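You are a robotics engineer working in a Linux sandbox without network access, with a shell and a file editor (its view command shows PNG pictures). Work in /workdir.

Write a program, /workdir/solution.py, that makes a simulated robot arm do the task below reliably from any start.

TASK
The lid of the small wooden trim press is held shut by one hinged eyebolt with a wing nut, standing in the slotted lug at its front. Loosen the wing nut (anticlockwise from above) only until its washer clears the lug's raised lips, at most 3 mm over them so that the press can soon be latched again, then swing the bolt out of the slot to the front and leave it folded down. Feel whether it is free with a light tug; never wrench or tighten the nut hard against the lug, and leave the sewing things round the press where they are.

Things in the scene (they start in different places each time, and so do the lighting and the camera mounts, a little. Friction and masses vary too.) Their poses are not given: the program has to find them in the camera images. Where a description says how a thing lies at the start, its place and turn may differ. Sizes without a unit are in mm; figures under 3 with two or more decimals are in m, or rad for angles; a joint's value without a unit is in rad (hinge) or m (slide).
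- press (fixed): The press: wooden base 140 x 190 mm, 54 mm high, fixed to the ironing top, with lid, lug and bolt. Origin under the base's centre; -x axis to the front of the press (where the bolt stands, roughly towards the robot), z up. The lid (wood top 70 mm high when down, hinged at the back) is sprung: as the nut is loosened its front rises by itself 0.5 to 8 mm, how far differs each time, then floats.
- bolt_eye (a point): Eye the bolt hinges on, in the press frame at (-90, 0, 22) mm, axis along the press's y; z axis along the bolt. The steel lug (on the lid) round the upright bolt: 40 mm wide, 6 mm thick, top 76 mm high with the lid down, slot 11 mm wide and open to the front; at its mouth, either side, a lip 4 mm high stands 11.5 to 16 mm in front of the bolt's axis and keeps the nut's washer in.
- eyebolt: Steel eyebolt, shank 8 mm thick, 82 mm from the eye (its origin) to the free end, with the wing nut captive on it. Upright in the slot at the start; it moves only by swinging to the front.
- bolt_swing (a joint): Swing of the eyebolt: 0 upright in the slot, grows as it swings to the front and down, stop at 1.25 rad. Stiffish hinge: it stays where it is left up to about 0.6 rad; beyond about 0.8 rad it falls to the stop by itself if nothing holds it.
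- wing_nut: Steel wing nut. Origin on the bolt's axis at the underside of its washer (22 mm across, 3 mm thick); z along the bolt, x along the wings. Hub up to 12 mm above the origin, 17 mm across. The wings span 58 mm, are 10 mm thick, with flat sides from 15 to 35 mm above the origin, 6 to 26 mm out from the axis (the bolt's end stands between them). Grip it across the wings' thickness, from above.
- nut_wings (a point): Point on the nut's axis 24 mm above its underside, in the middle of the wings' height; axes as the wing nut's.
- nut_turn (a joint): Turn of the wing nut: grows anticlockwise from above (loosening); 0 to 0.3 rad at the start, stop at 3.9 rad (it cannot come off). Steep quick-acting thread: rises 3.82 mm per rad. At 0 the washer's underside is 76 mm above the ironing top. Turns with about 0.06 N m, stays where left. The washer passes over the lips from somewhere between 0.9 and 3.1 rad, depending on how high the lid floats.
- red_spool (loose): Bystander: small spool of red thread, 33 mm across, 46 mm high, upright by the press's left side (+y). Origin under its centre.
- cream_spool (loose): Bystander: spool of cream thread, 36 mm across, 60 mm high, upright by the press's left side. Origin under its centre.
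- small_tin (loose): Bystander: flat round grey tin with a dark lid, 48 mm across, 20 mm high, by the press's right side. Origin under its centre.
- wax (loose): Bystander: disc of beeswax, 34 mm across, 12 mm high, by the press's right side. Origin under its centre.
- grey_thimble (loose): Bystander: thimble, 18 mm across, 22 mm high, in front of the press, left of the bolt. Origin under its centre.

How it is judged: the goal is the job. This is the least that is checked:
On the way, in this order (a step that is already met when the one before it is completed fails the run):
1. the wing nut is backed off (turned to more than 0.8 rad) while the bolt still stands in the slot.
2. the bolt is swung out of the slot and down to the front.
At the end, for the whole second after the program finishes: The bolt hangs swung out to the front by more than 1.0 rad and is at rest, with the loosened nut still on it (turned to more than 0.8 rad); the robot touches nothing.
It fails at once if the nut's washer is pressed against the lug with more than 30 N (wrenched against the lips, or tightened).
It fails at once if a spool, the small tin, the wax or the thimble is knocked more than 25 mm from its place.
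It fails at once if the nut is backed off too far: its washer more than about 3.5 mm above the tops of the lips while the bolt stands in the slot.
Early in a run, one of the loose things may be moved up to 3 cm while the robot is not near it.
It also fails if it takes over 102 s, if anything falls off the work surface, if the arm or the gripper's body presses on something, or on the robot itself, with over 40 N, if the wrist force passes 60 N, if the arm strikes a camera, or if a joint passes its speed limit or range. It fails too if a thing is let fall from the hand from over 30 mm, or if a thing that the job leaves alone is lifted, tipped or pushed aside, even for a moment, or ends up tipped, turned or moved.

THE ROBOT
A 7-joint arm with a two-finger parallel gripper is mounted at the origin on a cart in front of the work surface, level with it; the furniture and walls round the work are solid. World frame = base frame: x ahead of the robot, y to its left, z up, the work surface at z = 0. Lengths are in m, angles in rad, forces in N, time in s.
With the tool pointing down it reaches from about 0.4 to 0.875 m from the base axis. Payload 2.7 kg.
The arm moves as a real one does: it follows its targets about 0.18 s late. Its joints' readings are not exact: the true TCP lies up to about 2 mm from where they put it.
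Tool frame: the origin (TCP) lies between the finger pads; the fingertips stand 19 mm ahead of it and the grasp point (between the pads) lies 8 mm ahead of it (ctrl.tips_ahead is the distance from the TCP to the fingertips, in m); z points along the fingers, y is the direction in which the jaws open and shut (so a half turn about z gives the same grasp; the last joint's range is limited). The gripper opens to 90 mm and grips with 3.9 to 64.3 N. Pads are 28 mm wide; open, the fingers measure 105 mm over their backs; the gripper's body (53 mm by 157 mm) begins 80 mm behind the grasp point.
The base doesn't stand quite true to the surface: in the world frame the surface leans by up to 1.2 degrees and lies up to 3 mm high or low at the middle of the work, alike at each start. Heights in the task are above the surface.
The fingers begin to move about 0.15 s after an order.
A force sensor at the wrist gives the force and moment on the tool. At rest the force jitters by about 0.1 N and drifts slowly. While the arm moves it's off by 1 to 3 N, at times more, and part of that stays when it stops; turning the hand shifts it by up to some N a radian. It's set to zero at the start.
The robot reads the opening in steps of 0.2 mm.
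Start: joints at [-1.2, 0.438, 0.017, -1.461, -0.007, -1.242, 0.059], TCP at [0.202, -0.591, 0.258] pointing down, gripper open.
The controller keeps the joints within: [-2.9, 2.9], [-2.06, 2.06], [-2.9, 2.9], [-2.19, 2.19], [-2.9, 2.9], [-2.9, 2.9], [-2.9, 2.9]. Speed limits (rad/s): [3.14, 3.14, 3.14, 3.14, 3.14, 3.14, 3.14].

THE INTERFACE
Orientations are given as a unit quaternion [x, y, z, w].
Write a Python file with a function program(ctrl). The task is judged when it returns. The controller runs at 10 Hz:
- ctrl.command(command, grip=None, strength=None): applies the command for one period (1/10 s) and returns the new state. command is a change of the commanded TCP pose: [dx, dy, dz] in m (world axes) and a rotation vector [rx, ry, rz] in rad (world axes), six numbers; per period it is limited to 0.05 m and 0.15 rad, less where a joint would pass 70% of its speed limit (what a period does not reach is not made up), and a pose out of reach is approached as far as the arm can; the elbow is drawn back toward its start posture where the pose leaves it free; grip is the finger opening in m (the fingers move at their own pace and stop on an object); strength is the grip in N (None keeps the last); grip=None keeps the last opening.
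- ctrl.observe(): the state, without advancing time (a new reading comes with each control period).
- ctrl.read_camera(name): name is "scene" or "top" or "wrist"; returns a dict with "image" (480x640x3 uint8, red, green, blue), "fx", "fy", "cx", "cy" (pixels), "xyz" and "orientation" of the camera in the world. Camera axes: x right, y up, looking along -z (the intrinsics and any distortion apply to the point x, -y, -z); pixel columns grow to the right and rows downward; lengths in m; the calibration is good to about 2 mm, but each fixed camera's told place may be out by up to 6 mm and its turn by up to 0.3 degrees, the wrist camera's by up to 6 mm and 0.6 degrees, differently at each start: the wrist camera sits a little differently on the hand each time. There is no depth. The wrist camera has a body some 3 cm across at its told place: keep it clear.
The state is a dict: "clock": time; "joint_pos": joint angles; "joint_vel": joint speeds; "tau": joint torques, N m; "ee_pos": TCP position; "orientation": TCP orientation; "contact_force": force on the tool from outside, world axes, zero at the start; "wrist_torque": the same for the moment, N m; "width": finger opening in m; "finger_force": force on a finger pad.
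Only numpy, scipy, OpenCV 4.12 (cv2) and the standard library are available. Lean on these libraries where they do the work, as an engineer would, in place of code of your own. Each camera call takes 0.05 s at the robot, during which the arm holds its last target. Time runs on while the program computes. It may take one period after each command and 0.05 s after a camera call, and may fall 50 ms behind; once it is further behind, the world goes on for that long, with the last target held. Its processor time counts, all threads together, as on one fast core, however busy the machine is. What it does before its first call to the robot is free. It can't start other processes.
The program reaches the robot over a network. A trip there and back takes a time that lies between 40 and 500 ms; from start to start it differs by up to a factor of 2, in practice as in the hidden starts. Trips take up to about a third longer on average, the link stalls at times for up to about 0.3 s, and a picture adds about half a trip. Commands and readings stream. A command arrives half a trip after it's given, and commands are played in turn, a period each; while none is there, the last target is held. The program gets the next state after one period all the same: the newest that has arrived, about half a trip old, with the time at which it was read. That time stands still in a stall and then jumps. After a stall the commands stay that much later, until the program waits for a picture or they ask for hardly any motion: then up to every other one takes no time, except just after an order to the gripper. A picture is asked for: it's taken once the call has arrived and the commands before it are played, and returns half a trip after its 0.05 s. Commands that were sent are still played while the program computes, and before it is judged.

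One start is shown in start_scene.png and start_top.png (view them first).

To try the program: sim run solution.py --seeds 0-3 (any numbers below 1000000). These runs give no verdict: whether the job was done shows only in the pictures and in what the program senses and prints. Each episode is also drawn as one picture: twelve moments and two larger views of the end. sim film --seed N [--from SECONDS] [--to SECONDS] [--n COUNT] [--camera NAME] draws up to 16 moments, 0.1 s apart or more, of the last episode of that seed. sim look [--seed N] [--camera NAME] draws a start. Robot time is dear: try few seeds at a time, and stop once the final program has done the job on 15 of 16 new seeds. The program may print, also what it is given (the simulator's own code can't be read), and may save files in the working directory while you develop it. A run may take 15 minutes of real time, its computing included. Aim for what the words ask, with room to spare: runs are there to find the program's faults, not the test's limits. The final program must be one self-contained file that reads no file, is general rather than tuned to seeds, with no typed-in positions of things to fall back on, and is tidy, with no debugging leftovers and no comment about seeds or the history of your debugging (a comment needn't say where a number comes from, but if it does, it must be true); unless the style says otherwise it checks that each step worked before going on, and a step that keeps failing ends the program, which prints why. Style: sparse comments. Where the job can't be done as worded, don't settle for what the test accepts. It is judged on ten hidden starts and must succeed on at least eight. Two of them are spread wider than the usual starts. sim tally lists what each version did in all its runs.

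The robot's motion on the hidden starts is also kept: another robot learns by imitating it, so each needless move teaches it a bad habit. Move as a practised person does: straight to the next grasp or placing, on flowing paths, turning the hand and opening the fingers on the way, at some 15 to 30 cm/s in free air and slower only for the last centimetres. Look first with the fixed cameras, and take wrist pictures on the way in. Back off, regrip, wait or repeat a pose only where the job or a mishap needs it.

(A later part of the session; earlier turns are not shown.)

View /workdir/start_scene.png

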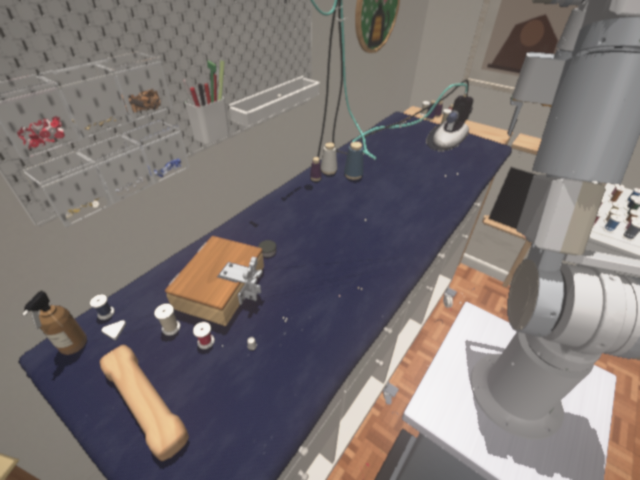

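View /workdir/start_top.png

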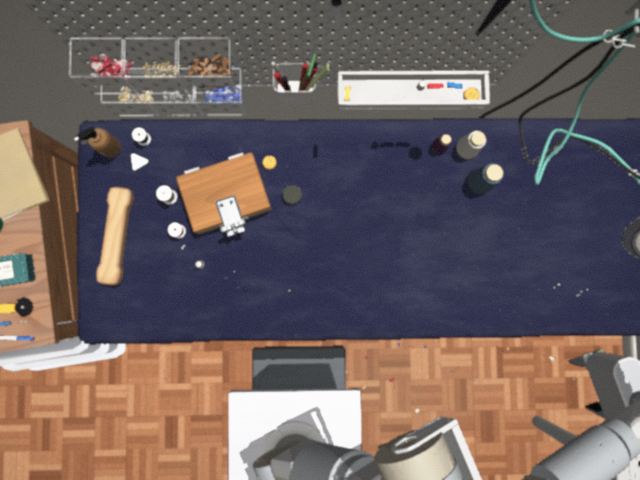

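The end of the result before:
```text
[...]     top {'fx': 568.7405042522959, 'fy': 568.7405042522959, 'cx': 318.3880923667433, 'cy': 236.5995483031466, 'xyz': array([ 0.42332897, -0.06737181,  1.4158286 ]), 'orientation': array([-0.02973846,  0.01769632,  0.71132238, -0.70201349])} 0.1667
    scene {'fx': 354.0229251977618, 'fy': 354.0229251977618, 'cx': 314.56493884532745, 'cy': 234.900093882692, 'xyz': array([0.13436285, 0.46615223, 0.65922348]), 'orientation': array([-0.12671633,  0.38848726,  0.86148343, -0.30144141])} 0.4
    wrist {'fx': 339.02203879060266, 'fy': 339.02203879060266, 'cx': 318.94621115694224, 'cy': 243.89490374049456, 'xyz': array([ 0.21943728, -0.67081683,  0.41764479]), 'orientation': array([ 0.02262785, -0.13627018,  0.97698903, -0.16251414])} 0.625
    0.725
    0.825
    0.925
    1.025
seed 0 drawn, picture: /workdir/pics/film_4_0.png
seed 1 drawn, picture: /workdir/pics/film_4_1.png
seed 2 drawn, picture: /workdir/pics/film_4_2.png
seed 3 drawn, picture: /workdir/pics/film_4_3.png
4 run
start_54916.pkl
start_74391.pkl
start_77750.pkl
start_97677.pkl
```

```bash
cd /workdir; cat > lib.py <<'E'
import cv2, numpy as np
from scipy.spatial.transform import Rotation as Rot
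class View:
    def __init__(s,c):
        s.image=c['image']; s.f=np.array([c['fx'],c['fy']]); s.c=np.array([c['cx'],c['cy']])
        s.pos=np.array(c['xyz']); s.R=Rot.from_quat(c['orientation']).as_matrix()*[1,-1,-1]
    def project(s,P):
        q=(np.asarray(P)-s.pos)@s.R
        return q[...,:2]/q[...,2:]*s.f+s.c
    def on_plane(s,px,z):
        px=np.atleast_2d(px)
        d=np.c_[(px-s.c)/s.f,np.ones(len(px))]@s.R.T
        return s.pos+d*((z-s.pos[2])/d[:,2:])
def find_press(v):
    hsv=cv2.cvtColor(v.image,cv2.COLOR_RGB2HSV)
    wood=cv2.inRange(hsv,(4,85,60),(24,255,255))
    best=None
    for c in cv2.findContours(cv2.morphologyEx(wood,cv2.MORPH_OPEN,np.ones((3,3))),cv2.RETR_EXTERNAL,cv2.CHAIN_APPROX_NONE)[0]:
        if cv2.contourArea(c)<1500: continue
        P=v.on_plane(c[:,0],.07)[:,:2].astype(np.float32)
        ctr,(a,b),ang=cv2.minAreaRect(P*1000)
        ang=np.radians(ang)+(np.pi/2 if a>b else 0)
        err=abs(min(a,b)-140)+abs(max(a,b)-190)
        if best is None or err<best[0]: best=(err,np.array(ctr)/1000,(ang+np.pi/2)%np.pi-np.pi/2,a,b)
    return best
def down(yaw): return Rot.from_euler('xz',[np.pi,yaw])
E
python3 -c "
from lib import *
import pickle,glob
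ims=[]
for f in glob.glob('d/start*'):
    o=pickle.load(open(f,'rb')); v=View(o['top']); b=find_press(v); eye=b[1]-.09*np.array([np.cos(b[2]),np.sin(b[2])]);print(b,eye)
    R=Rot.from_quat(o['s']['orientation']).as_matrix(); w=View(o['wrist'])
    print(R.T@(w.pos-o['s']['ee_pos']),(R.T@w.R).round(4).tolist())
    row=[]
    for vv in (v,View(o['scene'])):
        u=vv.project([*eye,.09]).astype(int); row.append(cv2.resize(vv.image[u[1]-40:u[1]+40,u[0]-40:u[0]+40],None,fx=5,fy=5,interpolation=cv2.INTER_CUBIC))
    row.append(cv2.resize(w.image[260:393,160:460],(900,400),interpolation=cv2.INTER_CUBIC))
    ims.append(np.hstack(row))
cv2.imwrite('m.png',np.vstack(ims)[...,::-1])
"
```

View /workdir/m.png

```text
(5.7899017333984375, array([0.53885852, 0.05753931]), np.float64(0.5554809417462367), 143.3525390625, 192.43736267089844) [0.4623903  0.01007764]
[ 0.08084774  0.00964943 -0.16115774] [[-0.0001, -0.9623, -0.272], [1.0, -0.0001, -0.0], [0.0, -0.272, 0.9623]]
(7.044677734375, array([ 0.66147321, -0.05868103]), np.float64(-0.4802356554120024), 192.87818908691406, 144.16648864746094) [ 0.58165346 -0.01710209]
[ 0.08085117  0.00964483 -0.16114026] [[-0.0001, -0.9623, -0.272], [1.0, -0.0001, -0.0], [0.0, -0.272, 0.9623]]
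(4.533203125, array([ 0.63846094, -0.19131905]), np.float64(0.0599325802806594), 143.09725952148438, 191.43594360351562) [ 0.54862253 -0.19670975]
[ 0.08084584  0.00965277 -0.16114974] [[-0.0001, -0.9623, -0.272], [1.0, -0.0001, -0.0], [-0.0, -0.272, 0.9623]]
(11.090499877929688, array([ 0.6312179 , -0.15241119]), np.float64(-0.7408437446765315), 193.5677490234375, 147.5227508544922) [ 0.56480695 -0.09166923]
[ 0.08083819  0.00967832 -0.1611518 ] [[-0.0001, -0.9623, -0.272], [1.0, -0.0001, -0.0001], [0.0, -0.272, 0.9623]]
```

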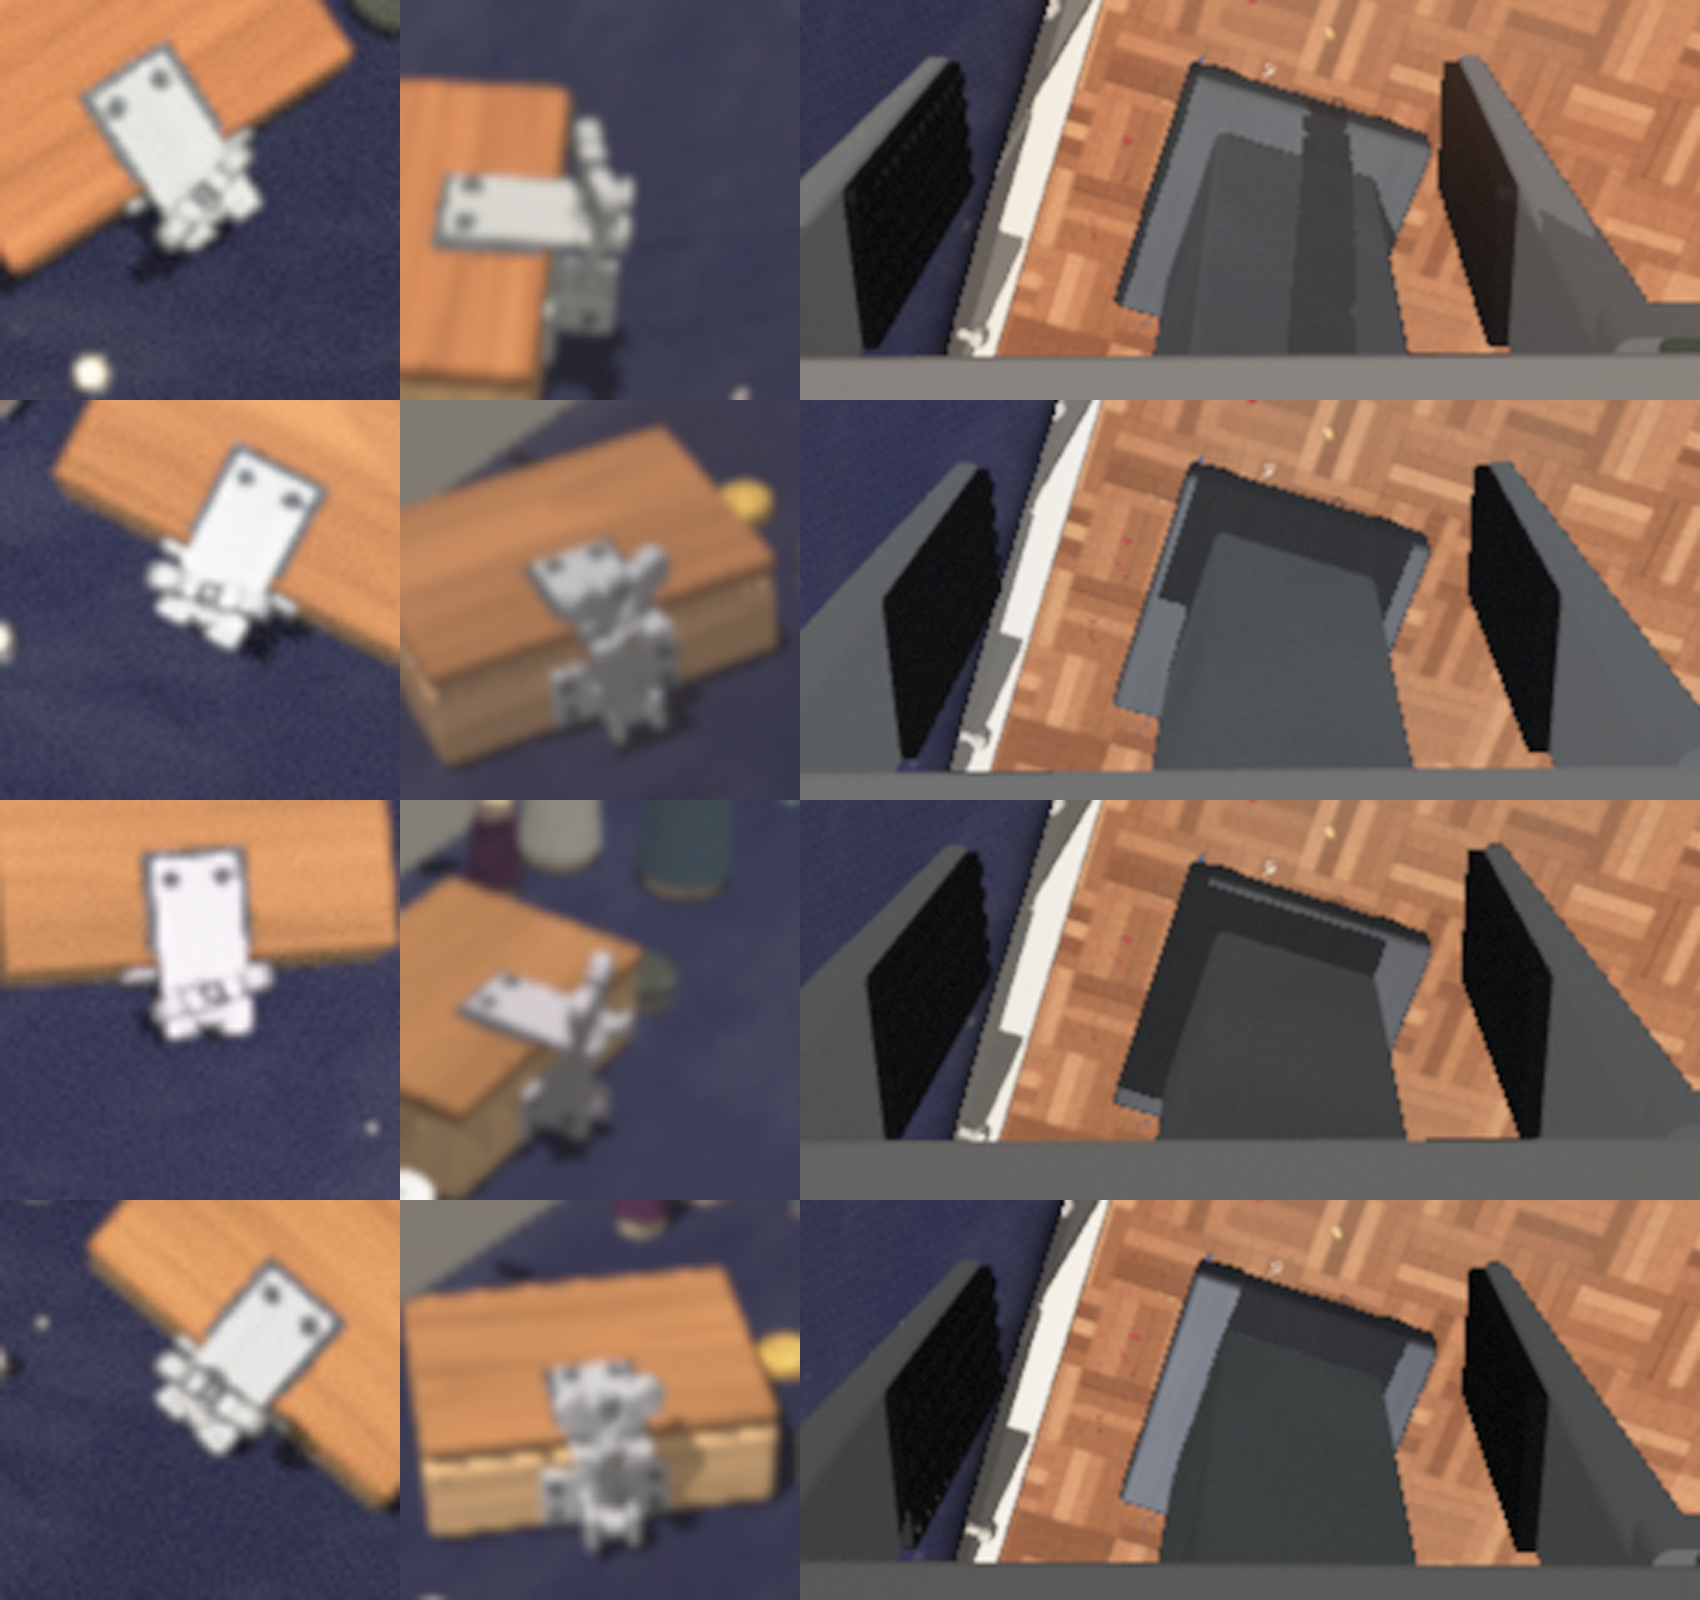

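```bash
cd /workdir; cat lib.py > p1.py; cat >> p1.py <<'E'
import pickle
def program(ctrl):
    s=ctrl.observe(); st={'p':s['ee_pos'].copy(),'R':Rot.from_quat(s['orientation'])}; log=[]
    def go(p,R,T,grip=None):
        p0,R0=st['p'],st['R']; rv=(R*R0.inv()).as_rotvec(); n=int(T*10); last=0
        for i in range(1,n+1):
            u=i/n; u=u*u*(3-2*u)
            log.append(ctrl.command(np.r_[(p-p0)*(u-last),rv*(u-last)],grip=grip)); last=u
        st['p'],st['R']=p,R
    o={'top':ctrl.read_camera('top'),'scene':ctrl.read_camera('scene'),'w':[(ctrl.read_camera('wrist'),s)]}
    b=find_press(View(o['top'])); th=b[2]; eye=b[1]-.09*np.array([np.cos(th),np.sin(th)])
    for z,dy,T,g in ((.21,.15,3.5,.09),(.15,.15,1,.09),(.15,.15,.6,.04),(.15,1.7,2,.04),(.15,3.3,2,.04)):
        go(np.r_[eye,z],down(th-np.pi/2+dy),T,g)
        for i in range(7): s=ctrl.command([0]*6); log.append(s)
        o['w'].append((ctrl.read_camera('wrist'),ctrl.observe()))
        print((s['ee_pos']-st['p']).round(4),s['joint_pos'].round(2),s['contact_force'].round(2),s['wrist_torque'].round(3))
    o['log']=log
    pickle.dump(o,open('d/hover_%d.pkl'%int(eye[0]*1000),'wb'))
E
sim run p1.py --seeds 0-2; python3 -c "
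from lib import *
import pickle,glob
cv2.imwrite('m.png',np.vstack([np.hstack([pickle.load(open(f,'rb'))['w'][i][0]['image'] for i in (1,3,4)]) for f in sorted(glob.glob('d/hover*'))])[...,::-1])"
```

View /workdir/m.png

```text
seed 0: ran (15.91 s)
  peaks (forces smoothed over 0.04 s; joint_speed as a share of its limit): {'wrist_N': 0.64, 'joint_speed': 0.36}
  printed:
    [ 0.0002 -0.001   0.001 ] [-0.05  0.38  0.1  -1.66 -0.05 -1.1   1.97] [ 2.36 -1.54 -0.24] [-0.038 -0.067 -0.002]
    [-0.0005 -0.0004  0.0006] [-0.    0.45  0.04 -1.71 -0.02 -0.98  1.95] [ 2.39 -1.37 -0.04] [-0.044 -0.063 -0.004]
    [ 0.0003 -0.0004  0.0009] [ 0.02  0.46  0.01 -1.71 -0.01 -0.98  1.94] [ 2.68 -1.24 -0.12] [-0.04  -0.086  0.003]
    [-0.0004 -0.0009  0.0003] [-0.12  0.43  0.2  -1.75 -0.1  -0.97  0.47] [-4.32 -1.29 -0.39] [-0.029  0.152  0.033]
    [-0.0013 -0.0004 -0.0007] [-0.17  0.43  0.26 -1.76 -0.13 -0.97 -1.11] [-4.52 -7.19  0.16] [-0.238  0.154  0.08 ]
seed 1: ran (15.58 s)
  peaks (forces smoothed over 0.04 s; joint_speed as a share of its limit): {'wrist_N': 0.66, 'joint_speed': 0.37}
  printed:
    [ 0.0003 -0.0012  0.001 ] [-0.07  0.16  0.19 -1.97 -0.04 -1.02  1.  ] [0.77 1.16 0.03] [0.013 0.005 0.022]
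    [-0.0018 -0.0006 -0.0001] [ 0.05  0.25  0.05 -2.02 -0.02 -0.87  0.98] [0.69 0.92 0.1 ] [ 0.    -0.002  0.026]
    [ 0.0003 -0.0004  0.0009] [ 0.1   0.26 -0.   -2.01 -0.   -0.87  0.96] [0.9  0.97 0.17] [-0.    -0.002  0.022]
    [-0.0003 -0.0014  0.0009] [ 0.02  0.24  0.09 -2.02 -0.03 -0.87 -0.57] [ 0.22  5.36 -0.12] [0.037 0.01  0.088]
    [ 0.0003 -0.0008  0.001 ] [-0.02  0.24  0.12 -2.03 -0.04 -0.87 -2.16] [-4.33  4.19 -0.32] [0.032 0.036 0.037]
seed 2: ran (15.48 s)
  peaks (forces smoothed over 0.04 s; joint_speed as a share of its limit): {'wrist_N': 0.61, 'joint_speed': 0.36}
  printed:
    [ 0.0004 -0.0001  0.0009] [-0.14  0.37  0.05 -1.67 -0.02 -1.1   2.08] [-0.08 -0.95  0.59] [0.001 0.009 0.011]
    [-0.0002 -0.0004  0.0008] [-0.11  0.44  0.01 -1.73 -0.01 -0.97  2.06] [-0.74 -1.06 -0.24] [ 0.011 -0.002  0.013]
    [ 0.0001 -0.0004  0.0008] [-0.1   0.44 -0.01 -1.73  0.   -0.97  2.06] [-0.84 -0.76  0.15] [0.01  0.006 0.015]
    [-0.0008 -0.0006  0.0004] [-0.24  0.42  0.18 -1.77 -0.09 -0.96  0.59] [0.29 0.2  0.01] [ 0.009  0.007 -0.001]
    [-0.0017 -0.0002 -0.0003] [-0.3   0.41  0.25 -1.78 -0.12 -0.96 -0.99] [-0.8   1.58 -0.29] [0.003 0.008 0.007]
seed 0 drawn, picture: /workdir/pics/film_7_0.png
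seed 1 drawn, picture: /workdir/pics/film_7_1.png
seed 2 drawn, picture: /workdir/pics/film_7_2.png
3 run
```

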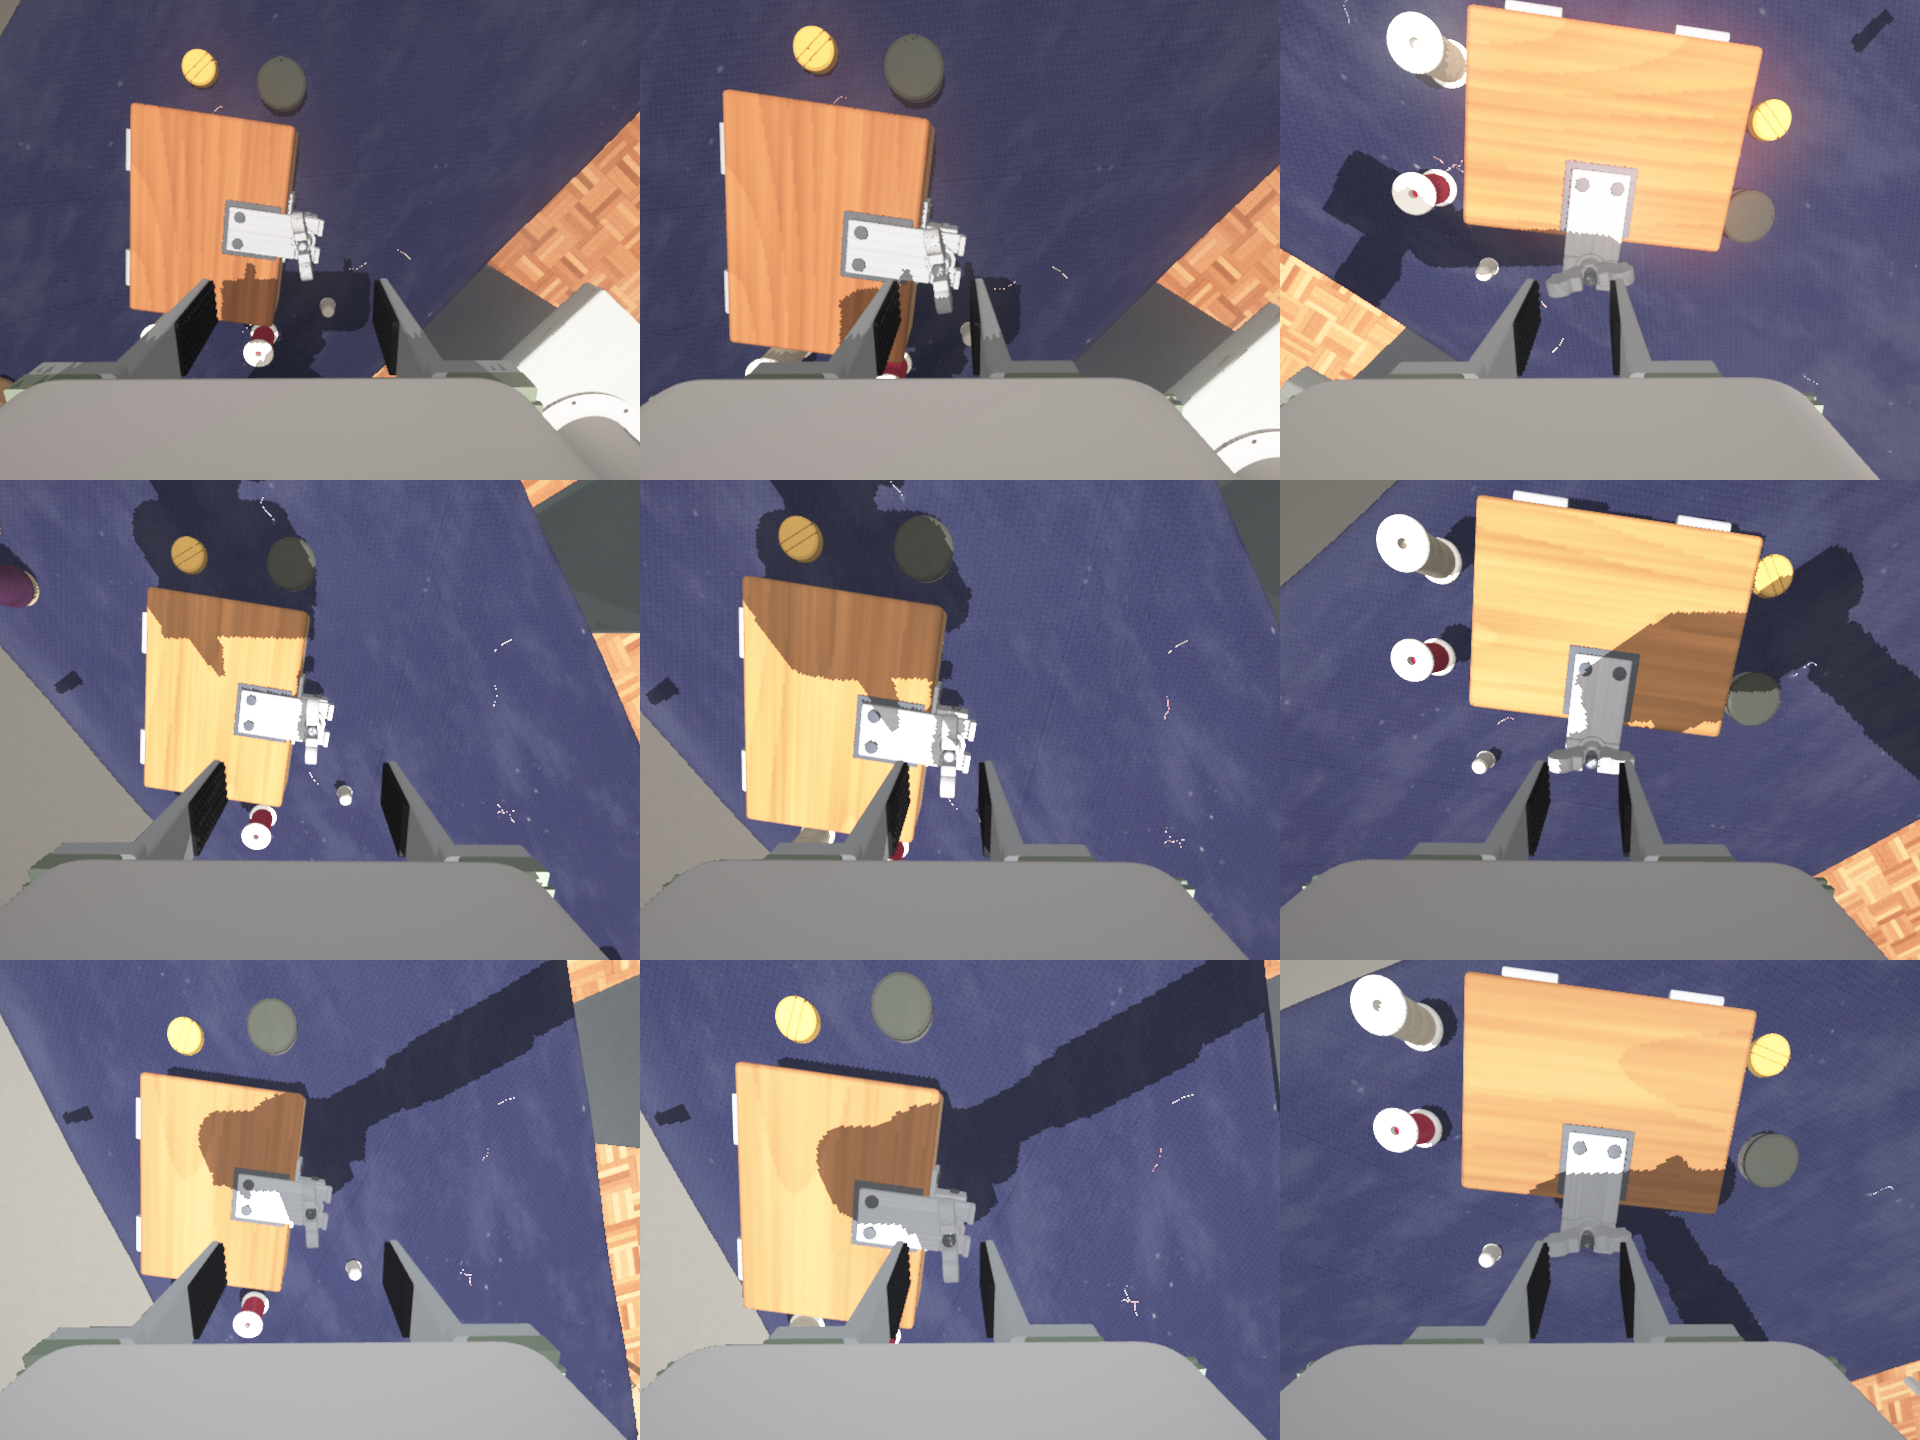

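```bash
cd /workdir; python3 -c "
from lib import *
import pickle,glob
O=[pickle.load(open(f,'rb')) for f in sorted(glob.glob('d/hover*'))]
z=lambda I:cv2.resize(I,None,fx=4,fy=4,interpolation=cv2.INTER_CUBIC)
cv2.imwrite('m.png',np.vstack([np.hstack([z(o['w'][2][0]['image'][195:325,190:340]),z((255*(o['w'][2][0]['image'][265:395,160:430]/255)**.6).astype(np.uint8))]) for o in O])[...,::-1])
for o in O:
  print(o['w'][2][0]['image'][330,170:235,1]); print(o['w'][0][0]['image'][330,370:425,1])
np.set_printoptions(suppress=True,linewidth=200)
for s in O[0]['log'][30:105]: print(round(s['clock'],2),(s['ee_pos']*1000).round(1),s['joint_pos'][6].round(3),s['contact_force'].round(2),s['wrist_torque'].round(3),round(s['width'],4))
"
```

View /workdir/m.png

```text
[101  99 101 102  83  46  21  25  26  21  22  22  23  19  18  20  21  22
  16  19  22  17  16  19  22  21  21  21  19  20  16  21  22  22  19  17
  19  21  25  23  22  16  41  71  80  82  83  85  86  88  88  88  86  86
  85  86  88  89  89  91  90  88  86  86  86]
[126 129 131 130 112  68  24  24  26  26  25  27  26  29  27  29  30  28
  29  28  26  29  31  31  32  32  32  31  44  72  82  87  94 101 110 113
 103  98 103 110 117 116 117 117 117 116 117 116 116 119 115 102 108 125
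 135]
[125 125 124 124 125 125 125 125 123 122 122 119 113 108 105 104 106 105
  74  30  31  30  27  28  29  30  26  22  21  25  27  24  26  26  26  28
  29  29  34  39  32  27  23  27  31  30  26  28  30  37  37  31  50 161
 215 222 223 225 224 223 223 223 224 224 222]
[141 130 126 129 130 130 124 111 106 103 103 103  71   5  10   9   8   7
  10   8  13   7   8   7   9   8  13  11  13  11   9  12  17  17  14  17
  13  16  13  51  64  66  69  73  75  76  78  77  79  78  81  78  78  79
  77]
[159 159 159 160 160 160 161 159 161 160 158 158 156 157 154 153 155 121
  61  36  34  37  32  35  35  38  35  32  31  31  32  34  38  34  33  33
  32  35  36  35  35  35  34  35  33  36  35  36  34  34  34  32  31 113
 188 214 217 218 219 219 219 216 215 212 209]
[129 131 132 131 122 112 107 107 104 106 115 130 142 139 123  77  17  17
  18  18  19  16  19  16  16  15  12  15  12  17  16  17  15  16  18  17
  17  17  20  18  17  16  20  68  92  95  96  96  97  99  97 100  99 100
  99]
3.67 [430.9 -52.1 216.8] 0.899 [-0.05  1.28 -1.11] [ 0.017 -0.006  0.019] 0.0896
3.77 [437.5 -37.  215.7] 0.928 [ 1.28  1.87 -0.59] [0.034 0.    0.014] 0.0896
3.87 [443.4 -23.9 214.7] 0.952 [-0.04  1.01 -1.05] [0.012 0.016 0.017] 0.0896
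3.97 [450.  -12.5 213.8] 0.972 [ 0.04  1.45 -2.43] [ 0.02  -0.005  0.011] 0.0896
4.07 [455.5  -2.3 212.7] 0.987 [1.13 2.08 0.11] [ 0.013 -0.013  0.022] 0.0896
4.17 [459.3   6.6 211.6] 0.997 [0.86 1.88 0.01] [ 0.07  -0.019  0.023] 0.0896
4.27 [461.3  10.7 211. ] 1.002 [1.3  1.18 0.05] [ 0.039 -0.01   0.018] 0.0896
4.37 [462.1  10.7 210.8] 1.003 [0.82 1.05 0.42] [ 0.02  -0.003  0.017] 0.0896
4.47 [462.4   9.8 210.8] 1.003 [ 0.65  0.98 -0.25] [0.012 0.011 0.022] 0.0896
4.57 [462.6   9.1 210.9] 1.002 [ 0.98  0.99 -0.14] [ 0.009 -0.009  0.02 ] 0.0896
4.67 [462.8   8.6 211.1] 0.999 [ 0.8   0.78 -0.21] [0.015 0.    0.016] 0.0896
4.77 [462.7   8.9 211. ] 0.997 [0.77 1.16 0.03] [0.013 0.005 0.022] 0.0896
5.08 [462.6   9.5 210.9] 0.992 [0.68 1.11 0.19] [ 0.004 -0.002  0.024] 0.0896
5.18 [462.6   9.6 210.9] 0.992 [0.87 1.09 0.62] [ 0.004 -0.002  0.02 ] 0.0896
5.28 [462.4   9.7 210.2] 0.991 [0.27 0.96 0.  ] [0.009 0.041 0.02 ] 0.0896
5.38 [463.9   9.7 208.4] 0.99 [ 0.37  0.62 -0.32] [-0.004  0.016  0.026] 0.0896
5.48 [466.2   9.9 205. ] 0.989 [1.09 1.2  0.72] [ 0.003 -0.03   0.023] 0.0896
5.58 [465.4   9.9 197.6] 0.989 [ 1.46  1.27 -0.05] [-0.001  0.01   0.011] 0.0896
5.68 [464.    9.8 188.5] 0.989 [ 0.94  1.44 -0.58] [-0.003  0.009  0.018] 0.0896
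5.78 [463.2   9.8 179.3] 0.989 [ 1.1   1.35 -0.53] [-0.004  0.003  0.014] 0.0896
5.88 [462.8   9.8 170.6] 0.989 [ 0.59  1.22 -0.33] [0.013 0.002 0.012] 0.0896
5.98 [462.6   9.7 162.9] 0.988 [-0.79  0.19 -0.39] [0.009 0.003 0.012] 0.0896
6.08 [462.5   9.5 156.9] 0.987 [1.86 0.32 0.38] [-0.035 -0.007  0.025] 0.0896
6.18 [462.3   9.7 153.1] 0.986 [ 0.66  1.12 -0.01] [0.014 0.004 0.011] 0.0896
6.28 [462.4   9.7 151.6] 0.984 [0.51 1.19 0.16] [ 0.012 -0.001  0.009] 0.0896
6.38 [462.2   9.7 151. ] 0.982 [ 0.3   1.21 -0.07] [ 0.005 -0.009  0.014] 0.0896
6.48 [461.7   9.6 150.6] 0.98 [ 0.79  1.05 -0.22] [ 0.013 -0.003  0.019] 0.0896
6.58 [461.2   9.6 150.3] 0.979 [0.82 1.24 0.19] [ 0.002 -0.001  0.019] 0.0896
6.68 [460.6   9.5 149.9] 0.977 [0.69 0.92 0.1 ] [ 0.    -0.002  0.026] 0.0896
7.0 [461.4   9.6 150.3] 0.973 [1.2  1.09 0.18] [ 0.002 -0.013  0.025] 0.0896
7.1 [461.9   9.7 150.6] 0.972 [0.97 1.01 0.13] [ 0.003 -0.007  0.027] 0.0896
7.2 [462.2   9.7 150.7] 0.971 [ 0.77  0.94 -0.01] [0.009 0.002 0.023] 0.0876
7.3 [462.4   9.7 150.8] 0.97 [ 0.79  0.7  -0.1 ] [-0.003  0.     0.02 ] 0.0775
7.4 [462.5   9.7 150.8] 0.969 [0.86 0.76 0.12] [ 0.002 -0.006  0.019] 0.0659
7.5 [462.5   9.7 150.9] 0.967 [0.69 0.9  0.24] [0.01  0.006 0.02 ] 0.0537
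7.6 [462.6   9.7 150.9] 0.966 [0.73 0.94 0.12] [ 0.002 -0.     0.017] 0.0429
7.7 [462.6   9.7 150.9] 0.965 [0.79 0.8  0.14] [ 0.004 -0.003  0.017] 0.0403
7.8 [462.6   9.7 150.9] 0.963 [0.7  0.87 0.36] [0.003 0.002 0.022] 0.0401
7.9 [462.6   9.7 150.9] 0.962 [0.78 0.87 0.19] [ 0.01  -0.008  0.014] 0.0399
8.0 [462.7   9.7 150.9] 0.961 [0.81 0.91 0.32] [-0.003  0.002  0.012] 0.0399
8.1 [462.7   9.7 150.9] 0.96 [0.78 0.84 0.32] [ 0.005 -0.002  0.021] 0.0399
8.2 [462.7   9.7 150.9] 0.958 [0.9  0.97 0.17] [-0.    -0.002  0.022] 0.0399
8.52 [462.8   9.7 150.9] 0.956 [0.67 0.88 0.33] [0.001 0.002 0.024] 0.0399
8.62 [462.7   9.7 150.9] 0.955 [0.76 1.07 0.08] [-0.     0.001  0.014] 0.0399
8.72 [462.8   9.7 150.9] 0.948 [ 0.63  0.91 -0.02] [ 0.007 -0.     0.019] 0.0399
8.82 [462.7   9.7 150.9] 0.929 [0.88 0.73 0.13] [ 0.005 -0.004  0.02 ] 0.0399
8.92 [462.8   9.7 150.9] 0.894 [-0.17  1.41 -0.28] [0.004 0.006 0.021] 0.0399
9.02 [462.8   8.9 150.9] 0.842 [ 0.65  0.15 -0.75] [-0.032  0.01   0.012] 0.0399
9.12 [463.2   9.2 150.7] 0.776 [0.6  1.28 0.47] [ 0.005 -0.002  0.023] 0.0399
9.22 [463.8  10.  150.5] 0.698 [1.44 1.95 0.76] [ 0.018 -0.     0.033] 0.0399
9.32 [464.7  10.1 150.3] 0.608 [ 1.4   2.14 -0.36] [ 0.002 -0.002  0.036] 0.0399
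9.42 [465.5  10.2 150. ] 0.51 [ 0.79  2.83 -0.51] [ 0.011 -0.002  0.039] 0.0399
9.52 [465.2  10.1 149.4] 0.405 [0.64 2.81 0.02] [ 0.017 -0.004  0.052] 0.0399
9.62 [465.1  10.1 149.3] 0.297 [0.41 2.87 0.63] [ 0.01  -0.007  0.056] 0.0399
9.72 [465.   10.2 149.3] 0.186 [1.21 3.15 0.47] [ 0.015 -0.011  0.06 ] 0.0399
9.82 [465.   10.2 149.3] 0.075 [2.25 3.38 1.23] [ 0.02  -0.006  0.065] 0.0399
9.92 [464.9  10.2 149.3] -0.033 [ 0.59  4.34 -0.14] [ 0.024 -0.     0.076] 0.0399
10.02 [464.9  10.2 149.3] -0.137 [ 0.95  4.89 -0.28] [ 0.024 -0.005  0.073] 0.0399
10.12 [464.9  10.2 149.3] -0.234 [1.   4.02 0.96] [ 0.026 -0.005  0.074] 0.0399
10.22 [464.9  10.3 149.3] -0.321 [0.91 3.62 1.03] [0.026 0.003 0.082] 0.0399
10.32 [464.9  10.3 149.3] -0.397 [1.23 3.98 0.17] [0.027 0.004 0.085] 0.0399
10.42 [464.9  10.3 149.3] -0.46 [-0.13  4.82 -0.2 ] [ 0.026 -0.002  0.082] 0.0399
10.52 [464.9  10.3 149.3] -0.506 [ 0.49  4.44 -0.27] [ 0.027 -0.004  0.089] 0.0399
10.62 [464.9  10.3 149.3] -0.536 [ 0.63  5.03 -0.49] [0.024 0.001 0.084] 0.0399
10.72 [464.5  11.1 149.5] -0.55 [-0.18  4.99  0.23] [ 0.056 -0.006  0.08 ] 0.0399
10.82 [463.7  11.1 150. ] -0.557 [-0.33  5.65  0.05] [ 0.041 -0.002  0.077] 0.0399
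10.92 [463.1  10.  150.5] -0.561 [0.39 5.47 0.23] [0.025 0.001 0.079] 0.0399
11.02 [462.6   9.2 150.7] -0.564 [0.03 5.25 0.02] [0.033 0.003 0.084] 0.0399
11.12 [462.1   8.7 150.9] -0.566 [ 0.22  5.36 -0.12] [0.037 0.01  0.088] 0.0399
11.43 [460.5   9.2 150.9] -0.571 [ 0.23  5.09 -0.25] [0.032 0.006 0.077] 0.0399
11.53 [460.4   9.4 150.9] -0.572 [ 0.25  4.8  -0.19] [0.042 0.005 0.078] 0.0399
11.62 [461.1   9.5 151.4] -0.581 [-0.23  4.79 -0.21] [0.031 0.012 0.082] 0.0399
11.72 [461.9   9.5 152. ] -0.602 [-0.36  4.49  0.02] [0.035 0.008 0.074] 0.0399
11.82 [462.2   9.5 152.1] -0.638 [-0.16  5.51  0.24] [0.033 0.004 0.076] 0.0399
11.92 [462.2   9.5 152.1] -0.687 [-0.17  5.73  0.29] [0.024 0.005 0.075] 0.0399
```

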